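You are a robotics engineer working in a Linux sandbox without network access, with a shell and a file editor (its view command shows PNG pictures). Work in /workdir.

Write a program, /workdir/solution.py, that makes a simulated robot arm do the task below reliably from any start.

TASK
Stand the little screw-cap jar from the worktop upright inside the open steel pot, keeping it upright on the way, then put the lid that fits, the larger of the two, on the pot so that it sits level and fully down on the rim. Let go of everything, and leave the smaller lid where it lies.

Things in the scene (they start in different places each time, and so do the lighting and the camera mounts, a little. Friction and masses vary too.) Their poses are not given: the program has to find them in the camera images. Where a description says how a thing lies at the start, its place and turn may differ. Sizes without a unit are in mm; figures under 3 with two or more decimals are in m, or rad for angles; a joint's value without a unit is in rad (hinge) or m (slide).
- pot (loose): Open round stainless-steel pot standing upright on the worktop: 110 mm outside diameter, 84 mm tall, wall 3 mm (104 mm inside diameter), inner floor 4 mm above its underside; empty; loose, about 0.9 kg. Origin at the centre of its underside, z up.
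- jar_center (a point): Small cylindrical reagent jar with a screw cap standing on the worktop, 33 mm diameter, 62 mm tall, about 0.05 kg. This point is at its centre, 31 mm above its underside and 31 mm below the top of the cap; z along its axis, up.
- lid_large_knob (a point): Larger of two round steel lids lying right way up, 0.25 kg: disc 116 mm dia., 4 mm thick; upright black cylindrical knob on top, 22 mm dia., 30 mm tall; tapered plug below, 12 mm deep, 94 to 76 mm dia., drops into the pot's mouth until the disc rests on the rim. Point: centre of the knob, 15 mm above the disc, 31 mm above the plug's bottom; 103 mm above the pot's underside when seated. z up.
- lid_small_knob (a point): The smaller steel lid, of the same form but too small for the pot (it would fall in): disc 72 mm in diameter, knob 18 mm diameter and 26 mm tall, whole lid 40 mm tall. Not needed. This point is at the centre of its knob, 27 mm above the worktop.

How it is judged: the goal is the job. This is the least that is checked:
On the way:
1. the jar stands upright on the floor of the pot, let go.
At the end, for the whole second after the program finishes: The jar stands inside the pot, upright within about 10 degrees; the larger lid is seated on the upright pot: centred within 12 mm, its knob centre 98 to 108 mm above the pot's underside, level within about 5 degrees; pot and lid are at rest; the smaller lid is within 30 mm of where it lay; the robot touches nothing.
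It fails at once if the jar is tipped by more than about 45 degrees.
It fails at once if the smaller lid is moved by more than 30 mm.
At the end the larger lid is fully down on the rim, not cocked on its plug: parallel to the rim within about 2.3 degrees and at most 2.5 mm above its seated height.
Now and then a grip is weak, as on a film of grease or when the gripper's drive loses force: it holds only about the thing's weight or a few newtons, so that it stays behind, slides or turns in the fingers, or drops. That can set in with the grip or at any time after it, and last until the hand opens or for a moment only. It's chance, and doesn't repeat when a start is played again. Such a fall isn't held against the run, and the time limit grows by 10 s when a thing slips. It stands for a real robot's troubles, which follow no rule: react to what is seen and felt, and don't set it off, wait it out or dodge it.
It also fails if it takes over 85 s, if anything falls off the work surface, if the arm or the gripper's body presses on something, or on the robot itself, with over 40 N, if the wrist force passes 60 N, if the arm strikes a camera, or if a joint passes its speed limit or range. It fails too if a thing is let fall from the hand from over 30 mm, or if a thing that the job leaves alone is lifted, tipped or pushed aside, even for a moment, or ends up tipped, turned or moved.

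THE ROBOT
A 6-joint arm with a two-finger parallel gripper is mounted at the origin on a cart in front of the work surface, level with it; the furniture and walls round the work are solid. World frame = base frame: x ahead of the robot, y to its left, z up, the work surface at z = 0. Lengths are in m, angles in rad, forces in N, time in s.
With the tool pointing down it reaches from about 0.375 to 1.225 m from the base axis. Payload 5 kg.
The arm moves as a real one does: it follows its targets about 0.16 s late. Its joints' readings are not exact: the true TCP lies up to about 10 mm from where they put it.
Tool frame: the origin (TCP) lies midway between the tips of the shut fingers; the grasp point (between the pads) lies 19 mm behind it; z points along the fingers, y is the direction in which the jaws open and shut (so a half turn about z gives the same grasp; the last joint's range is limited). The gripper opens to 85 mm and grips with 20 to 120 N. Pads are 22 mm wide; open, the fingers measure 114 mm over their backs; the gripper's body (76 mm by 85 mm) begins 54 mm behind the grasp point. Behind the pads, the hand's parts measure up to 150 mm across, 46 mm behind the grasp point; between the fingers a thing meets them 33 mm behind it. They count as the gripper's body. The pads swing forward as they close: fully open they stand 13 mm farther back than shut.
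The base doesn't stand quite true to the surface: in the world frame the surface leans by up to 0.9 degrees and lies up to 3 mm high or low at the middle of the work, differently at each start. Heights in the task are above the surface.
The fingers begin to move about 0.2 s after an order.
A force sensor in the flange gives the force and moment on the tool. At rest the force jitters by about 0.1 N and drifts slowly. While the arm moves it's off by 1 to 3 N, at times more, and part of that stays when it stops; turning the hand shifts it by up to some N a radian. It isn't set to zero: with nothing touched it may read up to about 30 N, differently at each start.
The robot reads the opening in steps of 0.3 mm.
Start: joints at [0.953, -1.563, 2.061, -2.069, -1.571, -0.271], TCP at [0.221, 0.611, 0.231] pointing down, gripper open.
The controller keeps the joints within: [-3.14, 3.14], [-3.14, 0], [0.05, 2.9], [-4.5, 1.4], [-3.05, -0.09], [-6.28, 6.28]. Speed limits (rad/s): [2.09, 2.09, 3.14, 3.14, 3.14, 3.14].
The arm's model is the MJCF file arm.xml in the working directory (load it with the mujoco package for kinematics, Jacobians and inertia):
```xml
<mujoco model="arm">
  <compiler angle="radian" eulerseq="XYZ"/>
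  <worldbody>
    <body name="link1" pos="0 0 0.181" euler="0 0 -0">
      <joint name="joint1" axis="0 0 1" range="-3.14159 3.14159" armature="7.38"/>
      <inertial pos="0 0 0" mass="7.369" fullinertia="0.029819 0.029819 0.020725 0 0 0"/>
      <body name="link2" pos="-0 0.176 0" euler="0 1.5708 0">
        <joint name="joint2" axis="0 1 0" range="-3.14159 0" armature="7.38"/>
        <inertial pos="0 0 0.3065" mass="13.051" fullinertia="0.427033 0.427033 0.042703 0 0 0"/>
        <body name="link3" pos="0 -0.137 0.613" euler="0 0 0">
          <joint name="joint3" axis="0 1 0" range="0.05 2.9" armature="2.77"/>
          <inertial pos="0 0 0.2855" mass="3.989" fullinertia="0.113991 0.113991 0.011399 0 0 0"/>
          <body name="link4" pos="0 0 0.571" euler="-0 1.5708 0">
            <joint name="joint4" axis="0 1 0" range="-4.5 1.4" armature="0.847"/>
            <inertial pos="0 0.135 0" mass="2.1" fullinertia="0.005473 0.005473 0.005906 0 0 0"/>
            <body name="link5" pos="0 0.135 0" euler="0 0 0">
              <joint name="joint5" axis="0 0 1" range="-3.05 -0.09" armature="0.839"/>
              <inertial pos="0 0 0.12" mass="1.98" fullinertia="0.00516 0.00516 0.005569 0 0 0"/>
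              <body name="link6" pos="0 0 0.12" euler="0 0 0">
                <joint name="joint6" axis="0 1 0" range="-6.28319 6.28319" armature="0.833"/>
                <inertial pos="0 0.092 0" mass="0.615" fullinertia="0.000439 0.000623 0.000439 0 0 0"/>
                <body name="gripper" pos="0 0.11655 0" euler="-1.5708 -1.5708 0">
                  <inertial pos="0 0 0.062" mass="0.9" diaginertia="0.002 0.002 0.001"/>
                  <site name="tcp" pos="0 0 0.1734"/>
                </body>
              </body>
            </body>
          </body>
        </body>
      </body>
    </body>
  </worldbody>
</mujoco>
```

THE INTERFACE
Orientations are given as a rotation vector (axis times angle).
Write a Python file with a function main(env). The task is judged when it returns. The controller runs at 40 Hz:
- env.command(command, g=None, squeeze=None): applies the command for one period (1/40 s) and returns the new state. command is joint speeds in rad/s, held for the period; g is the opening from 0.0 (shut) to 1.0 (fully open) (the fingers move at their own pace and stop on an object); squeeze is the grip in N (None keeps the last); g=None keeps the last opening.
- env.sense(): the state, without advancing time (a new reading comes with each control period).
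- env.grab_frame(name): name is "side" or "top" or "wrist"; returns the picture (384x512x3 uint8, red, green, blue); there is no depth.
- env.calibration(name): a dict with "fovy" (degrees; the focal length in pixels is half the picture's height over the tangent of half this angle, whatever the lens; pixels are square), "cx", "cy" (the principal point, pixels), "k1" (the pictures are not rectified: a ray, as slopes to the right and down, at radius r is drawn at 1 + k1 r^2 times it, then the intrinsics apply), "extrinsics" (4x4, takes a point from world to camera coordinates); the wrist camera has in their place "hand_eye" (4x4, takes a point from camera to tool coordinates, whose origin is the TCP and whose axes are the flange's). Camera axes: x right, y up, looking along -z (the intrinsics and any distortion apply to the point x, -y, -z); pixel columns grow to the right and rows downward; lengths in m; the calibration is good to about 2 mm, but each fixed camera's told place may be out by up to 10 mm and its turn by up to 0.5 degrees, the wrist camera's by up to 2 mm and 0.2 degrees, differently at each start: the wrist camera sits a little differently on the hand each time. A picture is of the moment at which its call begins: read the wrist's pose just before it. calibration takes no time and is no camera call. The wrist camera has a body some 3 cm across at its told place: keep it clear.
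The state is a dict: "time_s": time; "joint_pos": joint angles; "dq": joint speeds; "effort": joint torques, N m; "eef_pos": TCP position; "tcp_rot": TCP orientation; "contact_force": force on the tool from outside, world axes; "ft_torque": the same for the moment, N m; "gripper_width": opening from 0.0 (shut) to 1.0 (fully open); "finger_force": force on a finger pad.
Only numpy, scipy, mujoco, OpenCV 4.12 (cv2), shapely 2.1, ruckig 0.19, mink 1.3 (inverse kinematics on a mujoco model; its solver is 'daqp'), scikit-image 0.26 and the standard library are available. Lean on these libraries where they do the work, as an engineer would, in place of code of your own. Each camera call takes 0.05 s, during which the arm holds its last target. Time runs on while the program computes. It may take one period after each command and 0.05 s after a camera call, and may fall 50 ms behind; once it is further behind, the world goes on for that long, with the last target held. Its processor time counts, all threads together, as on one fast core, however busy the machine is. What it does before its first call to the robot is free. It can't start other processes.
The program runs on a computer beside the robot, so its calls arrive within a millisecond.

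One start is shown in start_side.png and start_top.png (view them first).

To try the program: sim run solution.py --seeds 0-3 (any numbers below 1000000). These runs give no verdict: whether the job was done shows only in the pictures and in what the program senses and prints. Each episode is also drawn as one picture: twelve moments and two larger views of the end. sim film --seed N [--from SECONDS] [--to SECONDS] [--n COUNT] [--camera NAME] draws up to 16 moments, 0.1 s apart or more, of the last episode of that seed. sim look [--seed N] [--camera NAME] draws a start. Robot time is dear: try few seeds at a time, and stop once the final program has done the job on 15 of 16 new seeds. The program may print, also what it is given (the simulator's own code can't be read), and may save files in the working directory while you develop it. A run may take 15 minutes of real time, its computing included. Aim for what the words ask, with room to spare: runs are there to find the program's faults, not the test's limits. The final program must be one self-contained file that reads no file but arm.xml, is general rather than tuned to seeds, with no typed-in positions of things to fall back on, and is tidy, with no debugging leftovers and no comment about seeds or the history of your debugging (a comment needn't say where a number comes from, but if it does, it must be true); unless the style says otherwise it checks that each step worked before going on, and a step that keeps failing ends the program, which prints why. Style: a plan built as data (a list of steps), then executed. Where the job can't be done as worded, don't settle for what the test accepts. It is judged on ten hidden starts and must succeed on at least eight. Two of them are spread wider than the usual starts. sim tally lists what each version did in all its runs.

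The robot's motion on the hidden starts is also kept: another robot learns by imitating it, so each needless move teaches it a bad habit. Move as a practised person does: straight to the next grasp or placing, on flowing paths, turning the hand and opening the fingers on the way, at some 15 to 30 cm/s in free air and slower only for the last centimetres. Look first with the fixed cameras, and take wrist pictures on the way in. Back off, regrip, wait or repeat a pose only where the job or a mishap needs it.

View /workdir/start_side.png

View /workdir/start_top.png

```bash
cd /workdir; ls -la; sim --help; sim run --help; sim look --help; sim film --help; nproc
```

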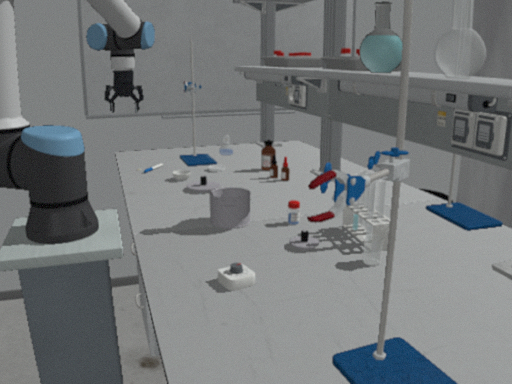

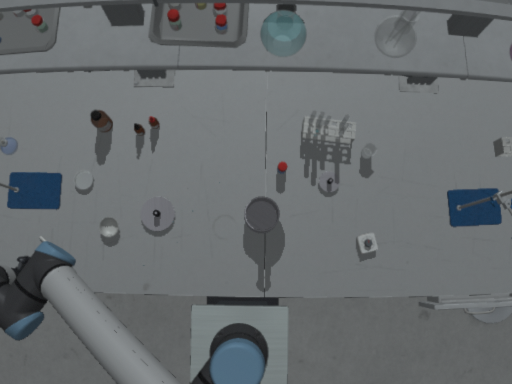

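```text
total 524
drwxr-xr-x  3 agent agent   4096 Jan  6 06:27 .
drwxr-xr-x 23 root  root    4096 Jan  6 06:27 ..
-rw-r--r--  1 agent agent   1916 Jan  1  1970 arm.xml
drwxr-xr-x  2 agent agent   4096 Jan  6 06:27 pics
-rw-r--r--  1 agent agent 320463 Jan  1  1970 start_side.png
-rw-r--r--  1 agent agent 195429 Jan  1  1970 start_top.png
usage: sim [-h] {run,look,film,tally} ...

positional arguments:
  {run,look,film,tally}

options:
  -h, --help            show this help message and exit
usage: sim run [-h] [--seeds SEEDS] [--film] program

positional arguments:
  program

options:
  -h, --help     show this help message and exit
  --seeds SEEDS
  --film
usage: sim look [-h] [--seed SEED] [--camera CAMERA]

options:
  -h, --help       show this help message and exit
  --seed SEED
  --camera CAMERA
usage: sim film [-h] [--seed SEED] [--from START] [--to STOP] [--n N]
                [--camera CAMERA]

options:
  -h, --help       show this help message and exit
  --seed SEED
  --from START
  --to STOP
  --n N
  --camera CAMERA
4
```

```bash
cd /workdir; for s in 1 2 3; do sim look --seed $s; done; sim look --seed 1 --camera wrist; ls -la pics; python3 -c "import cv2,matplotlib"
```

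```text
picture: /workdir/pics/look_1.png
picture: /workdir/pics/look_2.png
picture: /workdir/pics/look_3.png
picture: /workdir/pics/look_4.png
total 1252
drwxr-xr-x 2 agent agent   4096 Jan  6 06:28 .
drwxr-xr-x 3 agent agent   4096 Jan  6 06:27 ..
-rw-r--r-- 1 agent agent 321613 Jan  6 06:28 look_1.png
-rw-r--r-- 1 agent agent 323053 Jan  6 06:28 look_2.png
-rw-r--r-- 1 agent agent 325099 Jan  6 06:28 look_3.png
-rw-r--r-- 1 agent agent 298508 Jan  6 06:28 look_4.png
Traceback (most recent call last):
  File "<string>", line 1, in <module>
    import cv2,matplotlib
ModuleNotFoundError: No module named 'matplotlib'
```

View /workdir/pics/look_1.png

View /workdir/pics/look_4.png

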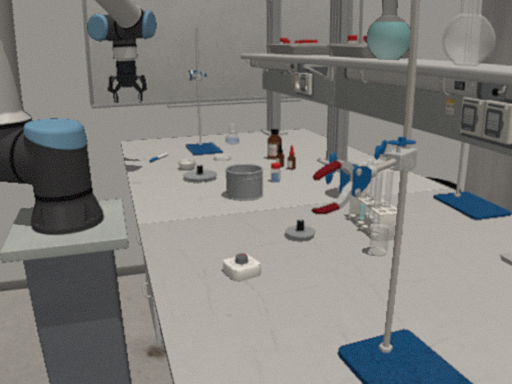

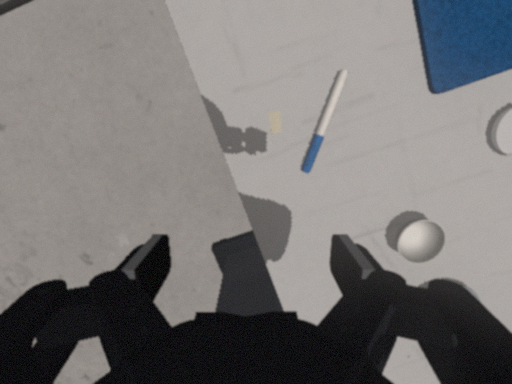

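```bash
cd /workdir; mkdir -p data; cat > cap.py <<'E'
import numpy as np, pickle, os, glob, time
def main(env):
    s=env.sense()
    d={'state':s,'cal':{n:env.calibration(n) for n in('side','top','wrist')},'img':{n:env.grab_frame(n) for n in('side','top','wrist')}}
    n=len(glob.glob('data/c*.pkl'))
    pickle.dump(d,open(f'data/c{time.time_ns()}.pkl','wb'))
    if n==0:
        np.set_printoptions(precision=4,suppress=True)
        print(s);print(d['cal']); print(os.getcwd(), dir(env))
E
time sim run cap.py --seeds 0-11; ls data pics
```

```text
seed 0: ran (1.45 s)
  peaks (forces smoothed over 0.04 s; joint_speed as a share of its limit): {'wrist_N': 0.03, 'joint_speed': 0.0}
seed 1: ran (1.45 s)
  peaks (forces smoothed over 0.04 s; joint_speed as a share of its limit): {'wrist_N': 0.03, 'joint_speed': 0.0}
  printed:
    {'time_s': 0.0, 'joint_pos': array([ 0.953 , -1.5633,  2.0612, -2.0688, -1.5708, -0.271 ]), 'dq': array([-0.0005,  0.0002, -0.0011, -0.    ,  0.0017,  0.0017]), 'effort': array([ -0.6874, -41.9229, -41.4157,  -4.109 ,  -0.0011,   0.0067]), 'eef_pos': array([0.2209, 0.6113, 0.2313]), 'tcp_rot': array([-2.5714, -1.8048, -0.0002]), 'contact_force': array([  1.9555, -13.2066,  -5.8947]), 'ft_torque': array([-0.1425,  0.0519, -0.1523]), 'finger_force': 0.0, 'gripper_width': 1.001662763466042}
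    {'side': {'fovy': 44.77114449915338, 'cx': 251.70584547589408, 'cy': 192.0823122695975, 'k1': -0.14530913971620302, 'extrinsics': array([[ 0.9529, -0.3024, -0.0234, -0.4958],
           [ 0.1147,  0.2876,  0.9509, -0.0778],
           [-0.2808, -0.9087,  0.3087, -1.2113],
           [ 0.    ,  0.    ,  0.    ,  1.    ]])}, 'top': {'fovy': 44.146723230074784, 'cx': 250.58576409212915, 'cy': 188.6827652923133, 'k1': -0.1899128371589348, 'extrinsics': array([[-0.019 , -0.9998,  0.0016, -0.0079],
           [ 0.9946, -0.0188,  0.1024, -0.4888],
           [-0.1023,  0.0035,  0.9947, -1.4983],
           [ 0.    ,  0.    ,  0.    ,  1.    ]])}, 'wrist': {'fovy': 71.39681981622982, 'cx': 255.75140947968083, 'cy': 191.75630996122777, 'k1': -0.015503090929040857, 'hand_eye': array([[-0.0005,  0.965 ,  0.2621,  0.0668],
           [ 1.    ,  0.0006, -0.0005,  0.0018],
           [-0.0006,  0.2621, -0.965 , -0.1434],
           [ 0.    ,  0.    ,  0.    ,  1.    ]])}}
    /workdir ['PlanningError', '__class__', '__delattr__', '__dict__', '__dir__', '__doc__', '__eq__', '__format__', '__ge__', '__getattribute__', '__getstate__', '__gt__', '__hash__', '__init__', '__init_subclass__', '__le__', '__lt__', '__module__', '__ne__', '__new__', '__reduce__', '__reduce_ex__', '__repr__', '__setattr__', '__sizeof__', '__str__', '__subclasshook__', '__weakref__', 'calibration', 'command', 'grab_frame', 'sense']
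seed 2: ran (1.45 s)
  peaks (forces smoothed over 0.04 s; joint_speed as a share of its limit): {'wrist_N': 0.04, 'joint_speed': 0.0}
seed 3: ran (1.45 s)
  peaks (forces smoothed over 0.04 s; joint_speed as a share of its limit): {'wrist_N': 0.02, 'joint_speed': 0.0}
seed 4: ran (1.45 s)
  peaks (forces smoothed over 0.04 s; joint_speed as a share of its limit): {'wrist_N': 0.04, 'joint_speed': 0.0}
seed 5: ran (1.45 s)
  peaks (forces smoothed over 0.04 s; joint_speed as a share of its limit): {'wrist_N': 0.04, 'joint_speed': 0.0}
seed 6: ran (1.45 s)
  peaks (forces smoothed over 0.04 s; joint_speed as a share of its limit): {'wrist_N': 0.03, 'joint_speed': 0.0}
seed 7: ran (1.45 s)
  peaks (forces smoothed over 0.04 s; joint_speed as a share of its limit): {'wrist_N': 0.02, 'joint_speed': 0.0}
seed 8: ran (1.45 s)
  peaks (forces smoothed over 0.04 s; joint_speed as a share of its limit): {'wrist_N': 0.02, 'joint_speed': 0.0}
seed 9: ran (1.45 s)
  peaks (forces smoothed over 0.04 s; joint_speed as a share of its limit): {'wrist_N': 0.03, 'joint_speed': 0.0}
seed 10: ran (1.45 s)
  peaks (forces smoothed over 0.04 s; joint_speed as a share of its limit): {'wrist_N': 0.04, 'joint_speed': 0.0}
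seed 11: ran (1.45 s)
  peaks (forces smoothed over 0.04 s; joint_speed as a share of its limit): {'wrist_N': 0.03, 'joint_speed': 0.0}
12 run
data:
c1799216932890786182.pkl
c1799216932985462812.pkl
c1799216933246772718.pkl
c1799216935147880515.pkl
c1799216953758949688.pkl
c1799216954394261935.pkl
c1799216956949059193.pkl
c1799216957567115854.pkl
c1799216965828113678.pkl
c1799216967743971209.pkl
c1799216969323066112.pkl
c1799216969723481040.pkl

pics:
look_1.png
look_2.png
look_3.png
look_4.png

real	0m49.252s
user	0m0.038s
sys	0m0.011s
```

```bash
cd /workdir; cat > mont.py <<'E'
import pickle,glob,cv2,numpy as np
D=[pickle.load(open(f,'rb')) for f in sorted(glob.glob('data/c*.pkl'))]
def grid(L,n): return np.vstack([np.hstack(L[i:i+n]) for i in range(0,len(L),n)])
cv2.imwrite('pics/top.png',grid([cv2.resize(d['img']['top'][90:300,90:410,::-1],None,fx=2,fy=2,interpolation=cv2.INTER_CUBIC) for d in D],3))
cv2.imwrite('pics/side.png',grid([cv2.resize(d['img']['side'][110:320,110:430,::-1],None,fx=2,fy=2,interpolation=cv2.INTER_CUBIC) for d in D],3))
np.set_printoptions(precision=3,suppress=True)
for d in D:
    print([ (np.linalg.inv(d['cal'][n]['extrinsics'])[:3,3]) for n in('side','top')], d['cal']['wrist']['hand_eye'][:3,3], d['cal']['wrist']['fovy'], d['state']['joint_pos'])
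E
python3 mont.py
```

View /workdir/pics/top.png

View /workdir/pics/side.png

```text
[array([ 0.141, -1.228,  0.436]), array([ 0.333, -0.012,  1.54 ])] [ 0.067  0.002 -0.143] 71.39681981622982 [ 0.953 -1.563  2.061 -2.069 -1.571 -0.271]
[array([ 0.111, -1.234,  0.41 ]), array([ 0.295, -0.029,  1.56 ])] [ 0.067  0.002 -0.143] 71.39681981622982 [ 0.953 -1.563  2.061 -2.069 -1.571 -0.271]
[array([ 0.141, -1.236,  0.412]), array([ 0.299, -0.039,  1.57 ])] [ 0.067  0.002 -0.143] 71.39681981622982 [ 0.953 -1.563  2.061 -2.069 -1.571 -0.271]
[array([ 0.118, -1.237,  0.4  ]), array([ 0.319, -0.017,  1.549])] [ 0.067  0.002 -0.143] 71.39681981622982 [ 0.953 -1.563  2.061 -2.069 -1.571 -0.271]
[array([ 0.145, -1.245,  0.402]), array([ 0.293, -0.036,  1.563])] [ 0.067  0.002 -0.143] 71.39681981622982 [ 0.953 -1.563  2.061 -2.069 -1.571 -0.271]
[array([ 0.128, -1.228,  0.441]), array([ 0.33 , -0.011,  1.538])] [ 0.067  0.002 -0.143] 71.39681981622982 [ 0.953 -1.563  2.061 -2.069 -1.571 -0.271]
[array([ 0.124, -1.236,  0.438]), array([ 0.315, -0.038,  1.573])] [ 0.067  0.002 -0.143] 71.39681981622982 [ 0.953 -1.563  2.061 -2.069 -1.571 -0.271]
[array([ 0.116, -1.255,  0.387]), array([ 0.303, -0.025,  1.536])] [ 0.067  0.002 -0.143] 71.39681981622982 [ 0.953 -1.563  2.061 -2.069 -1.571 -0.271]
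[array([ 0.148, -1.227,  0.43 ]), array([ 0.299, -0.009,  1.561])] [ 0.067  0.002 -0.143] 71.39681981622982 [ 0.953 -1.563  2.061 -2.069 -1.571 -0.271]
[array([ 0.14 , -1.249,  0.422]), array([ 0.308, -0.01 ,  1.565])] [ 0.067  0.002 -0.143] 71.39681981622982 [ 0.953 -1.563  2.061 -2.069 -1.571 -0.271]
[array([ 0.137, -1.212,  0.408]), array([ 0.321, -0.031,  1.573])] [ 0.067  0.002 -0.143] 71.39681981622982 [ 0.953 -1.563  2.061 -2.069 -1.571 -0.271]
[array([ 0.122, -1.234,  0.418]), array([ 0.282, -0.01 ,  1.534])] [ 0.067  0.002 -0.143] 71.39681981622982 [ 0.953 -1.563  2.061 -2.069 -1.571 -0.271]
```

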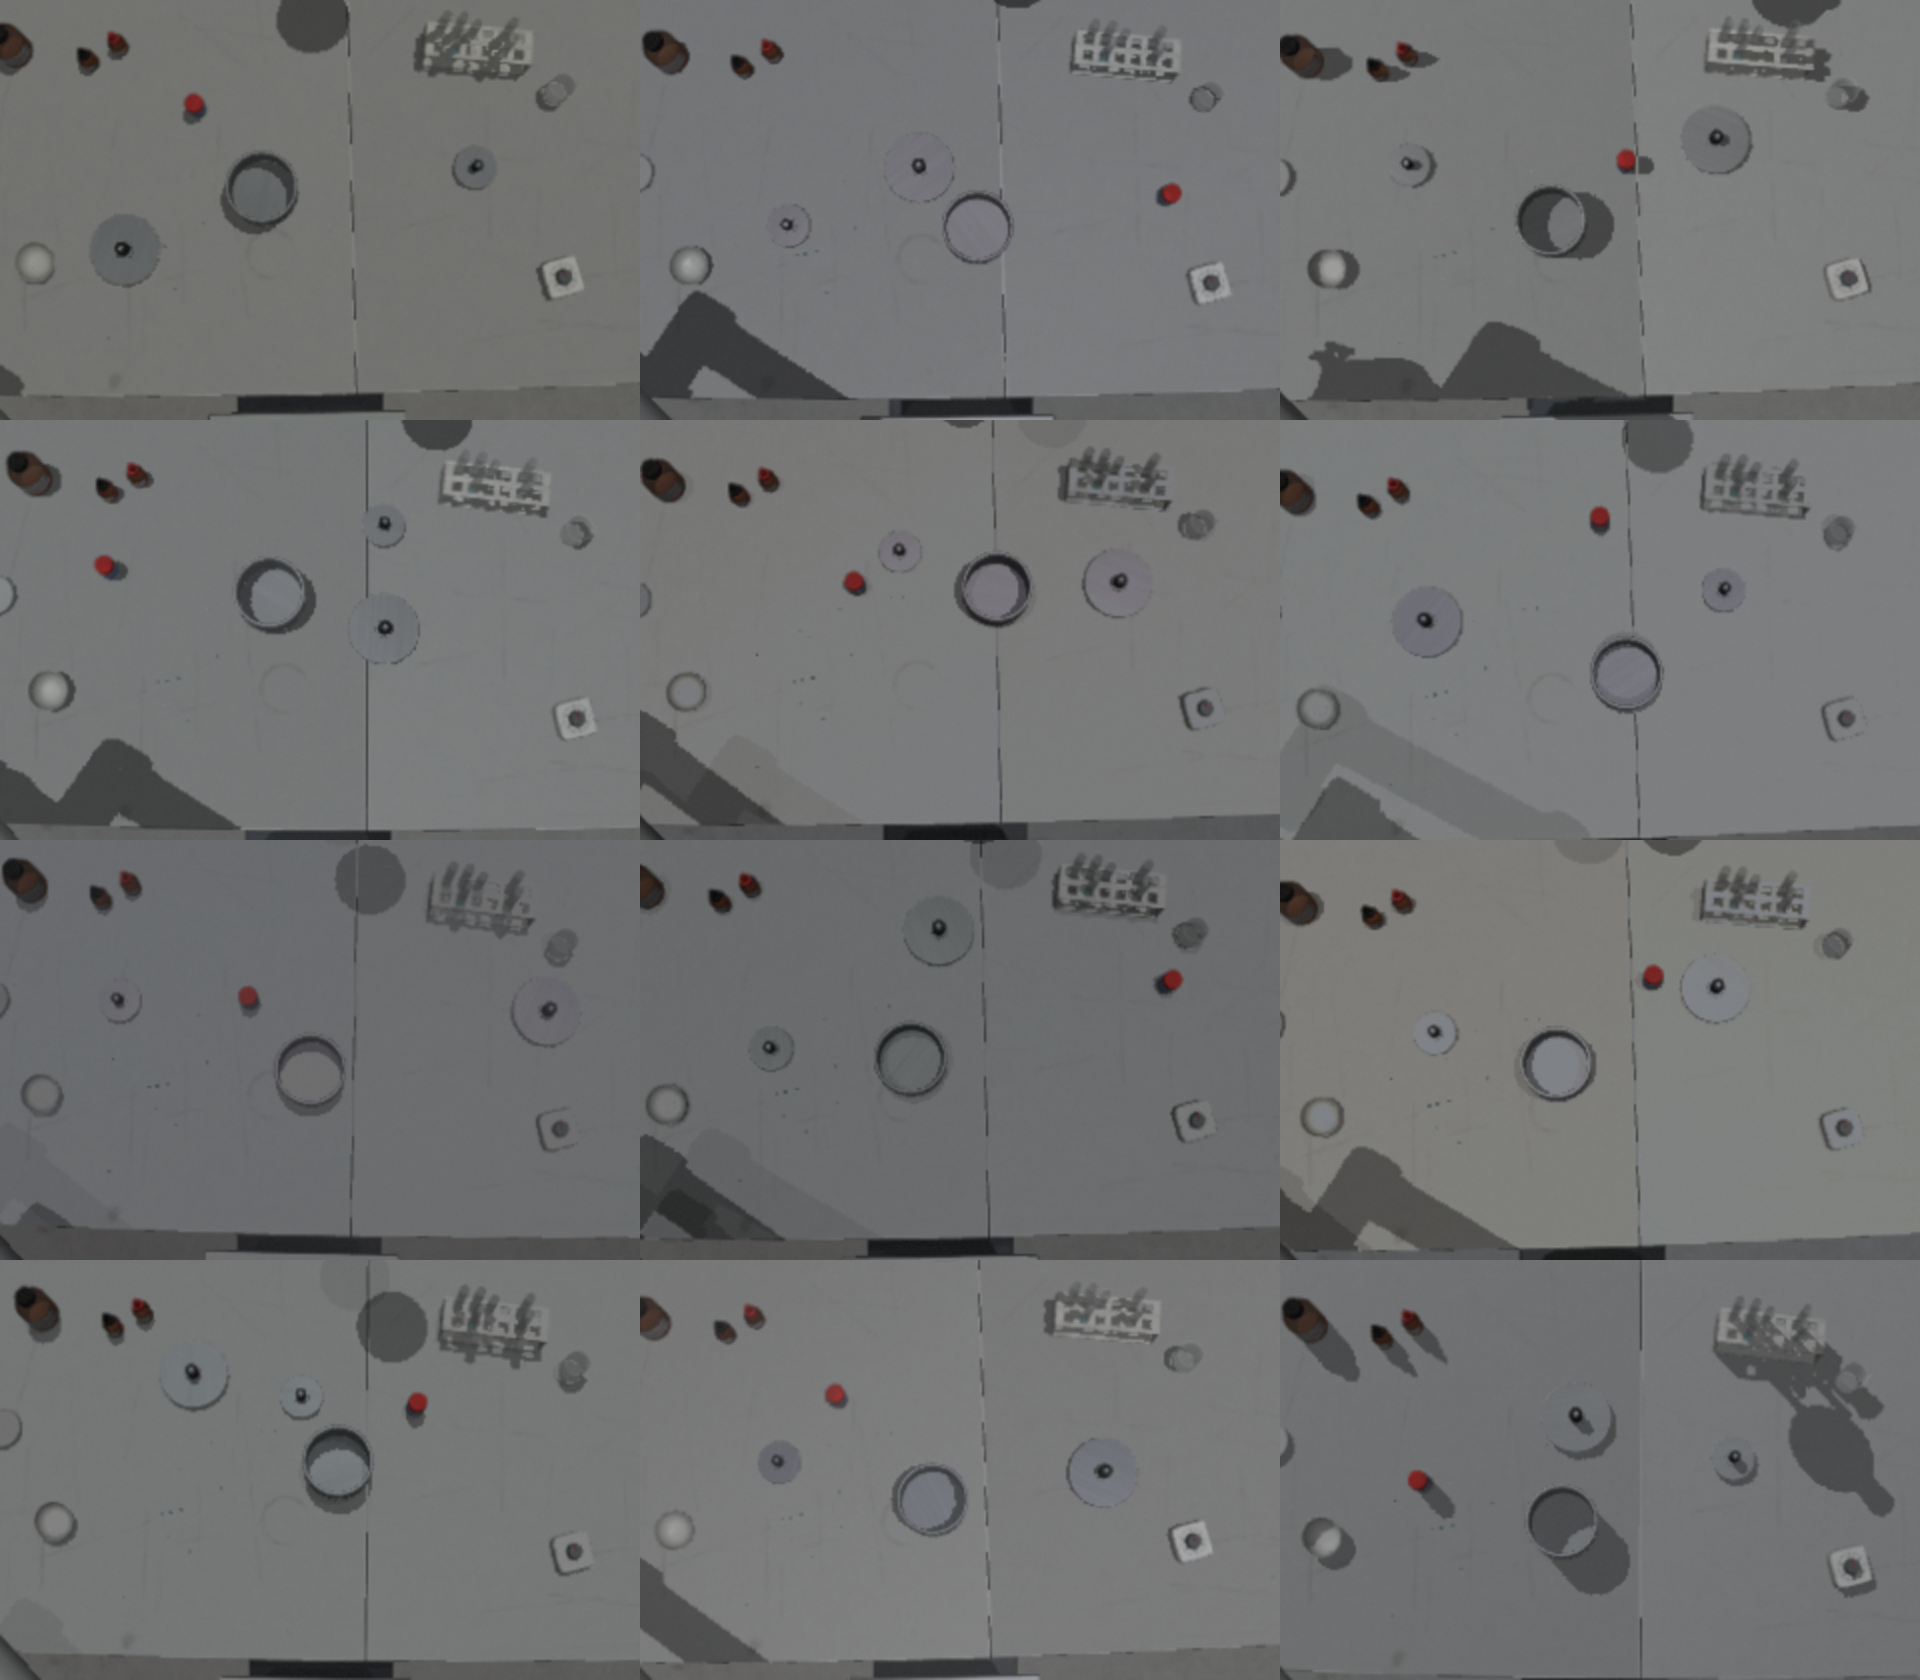

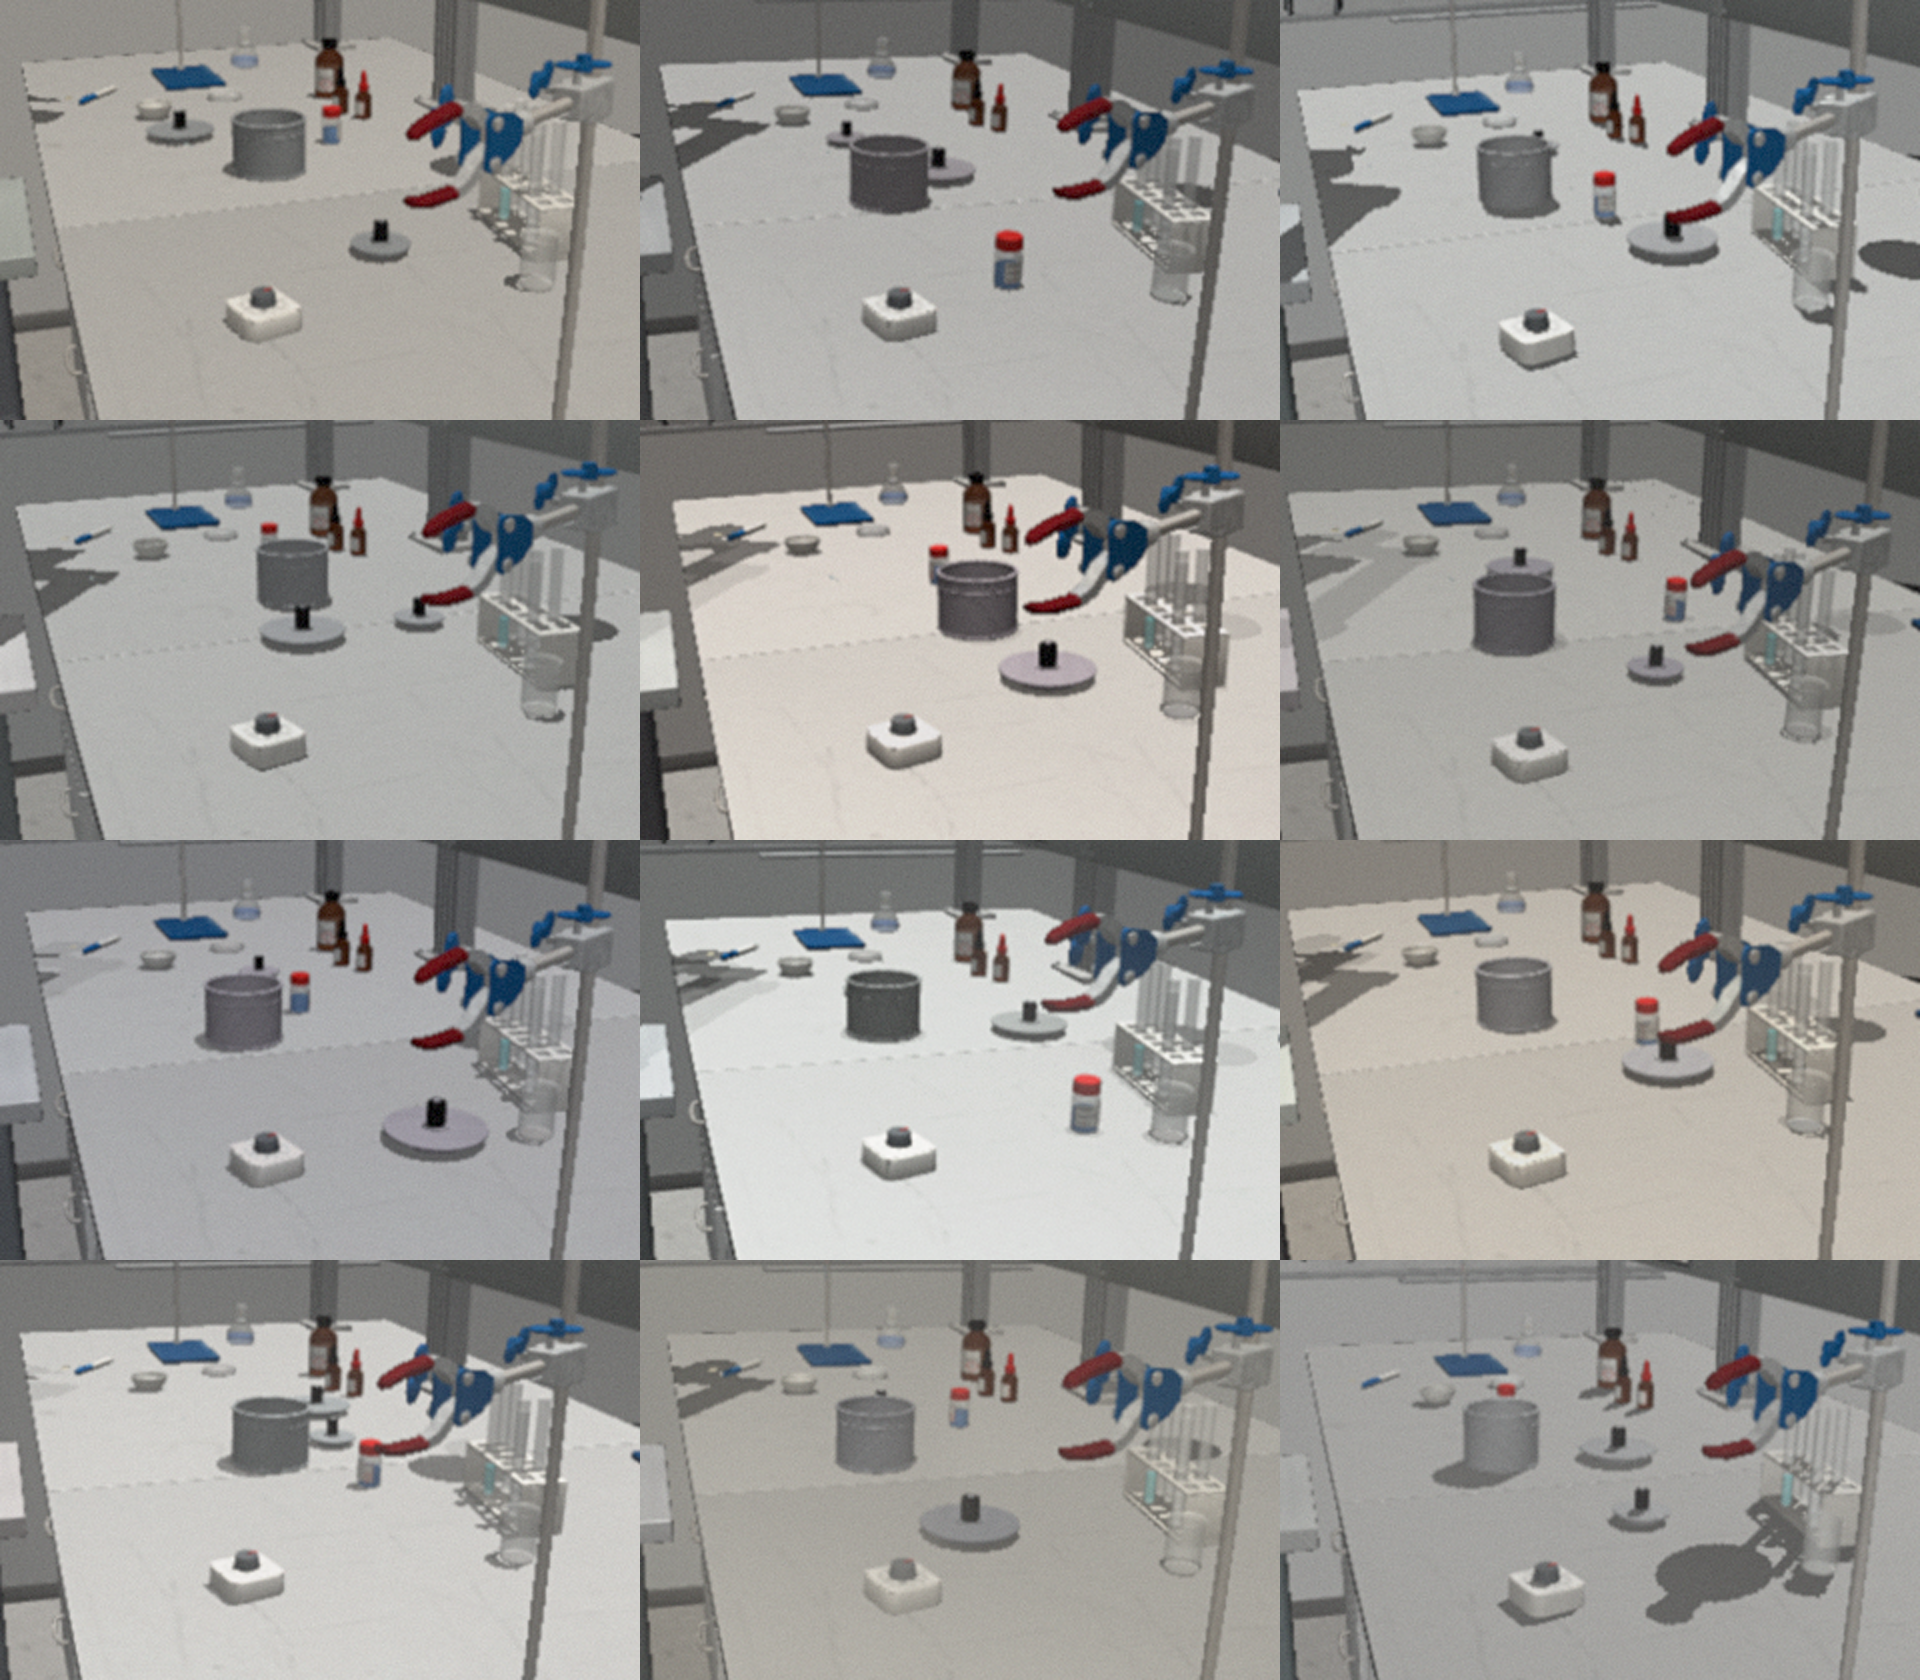

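```bash
cd /workdir; cat > v0.py <<'E'
import numpy as np, cv2
cv2.setNumThreads(1)
class View:
    def __init__(s,img,cal,E):
        s.img=img; s.f=img.shape[0]/2/np.tan(np.radians(cal['fovy'])/2); s.c=np.array([cal['cx'],cal['cy']]); s.k1=cal['k1']; s.E=E
        s.eye=-E[:3,:3].T@E[:3,3]
    def project(s,P):
        p=P@s.E[:3,:3].T+s.E[:3,3]
        u=p[...,:2]*[1,-1]/-p[...,2:]
        return s.c+s.f*u*(1+s.k1*(u*u).sum(-1,keepdims=True))
    def ray(s,px):
        d=(np.asarray(px,float)-s.c)/s.f;u=d
        for _ in range(10):u=d/(1+s.k1*(u*u).sum(-1,keepdims=True))
        return np.concatenate([u*[1,-1],-np.ones_like(u[...,:1])],-1)@s.E[:3,:3]
    def plane(s,lo,hi,z,step):
        X,Y=np.meshgrid(np.arange(lo[0],hi[0],step),np.arange(lo[1],hi[1],step),indexing='ij')
        P=np.stack([X,Y,np.full_like(X,z)],-1)
        return P,cv2.remap(s.img,s.project(P).astype(np.float32),None,cv2.INTER_LINEAR,borderMode=cv2.BORDER_REPLICATE)
def tri(views,pxs):
    A=0;b=0
    for v,p in zip(views,pxs):
        d=v.ray(p);d/=np.linalg.norm(d);M=np.eye(3)-np.outer(d,d);A=A+M;b=b+M@v.eye
    return np.linalg.solve(A,b)
E
cat > t1.py <<'E'
import pickle,glob
from v0 import *
D=[pickle.load(open(f,'rb')) for f in sorted(glob.glob('data/c*.pkl'))]
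d=D[0]
t=View(d['img']['top'],d['cal']['top'],d['cal']['top']['extrinsics']);s=View(d['img']['side'],d['cal']['side'],d['cal']['side']['extrinsics'])
P,im=t.plane((0.2,-.9),(1.15,.9),0,0.002)
im=cv2.resize(im,None,fx=2,fy=2)
for x in np.arange(.2,1.15,.1): cv2.line(im,(0,int((x-.2)*1000)),(20,int((x-.2)*1000)),(255,255,0)); cv2.putText(im,f'{x:.1f}',(20,int((x-.2)*1000)+5),0,.5,(255,255,0))
for x in np.arange(-.9,.9,.1): cv2.putText(im,f'|{x:.1f}',(int((x+.9)*1000),15),0,.5,(255,255,0))
cv2.imwrite('pics/a.png',cv2.convertScaleAbs(im[...,::-1],alpha=1.5))
cv2.imwrite('pics/b.png',cv2.resize(np.hstack([t.img,s.img])[...,::-1],None,fx=2,fy=2))
E
python3 t1.py
```

View /workdir/pics/a.png

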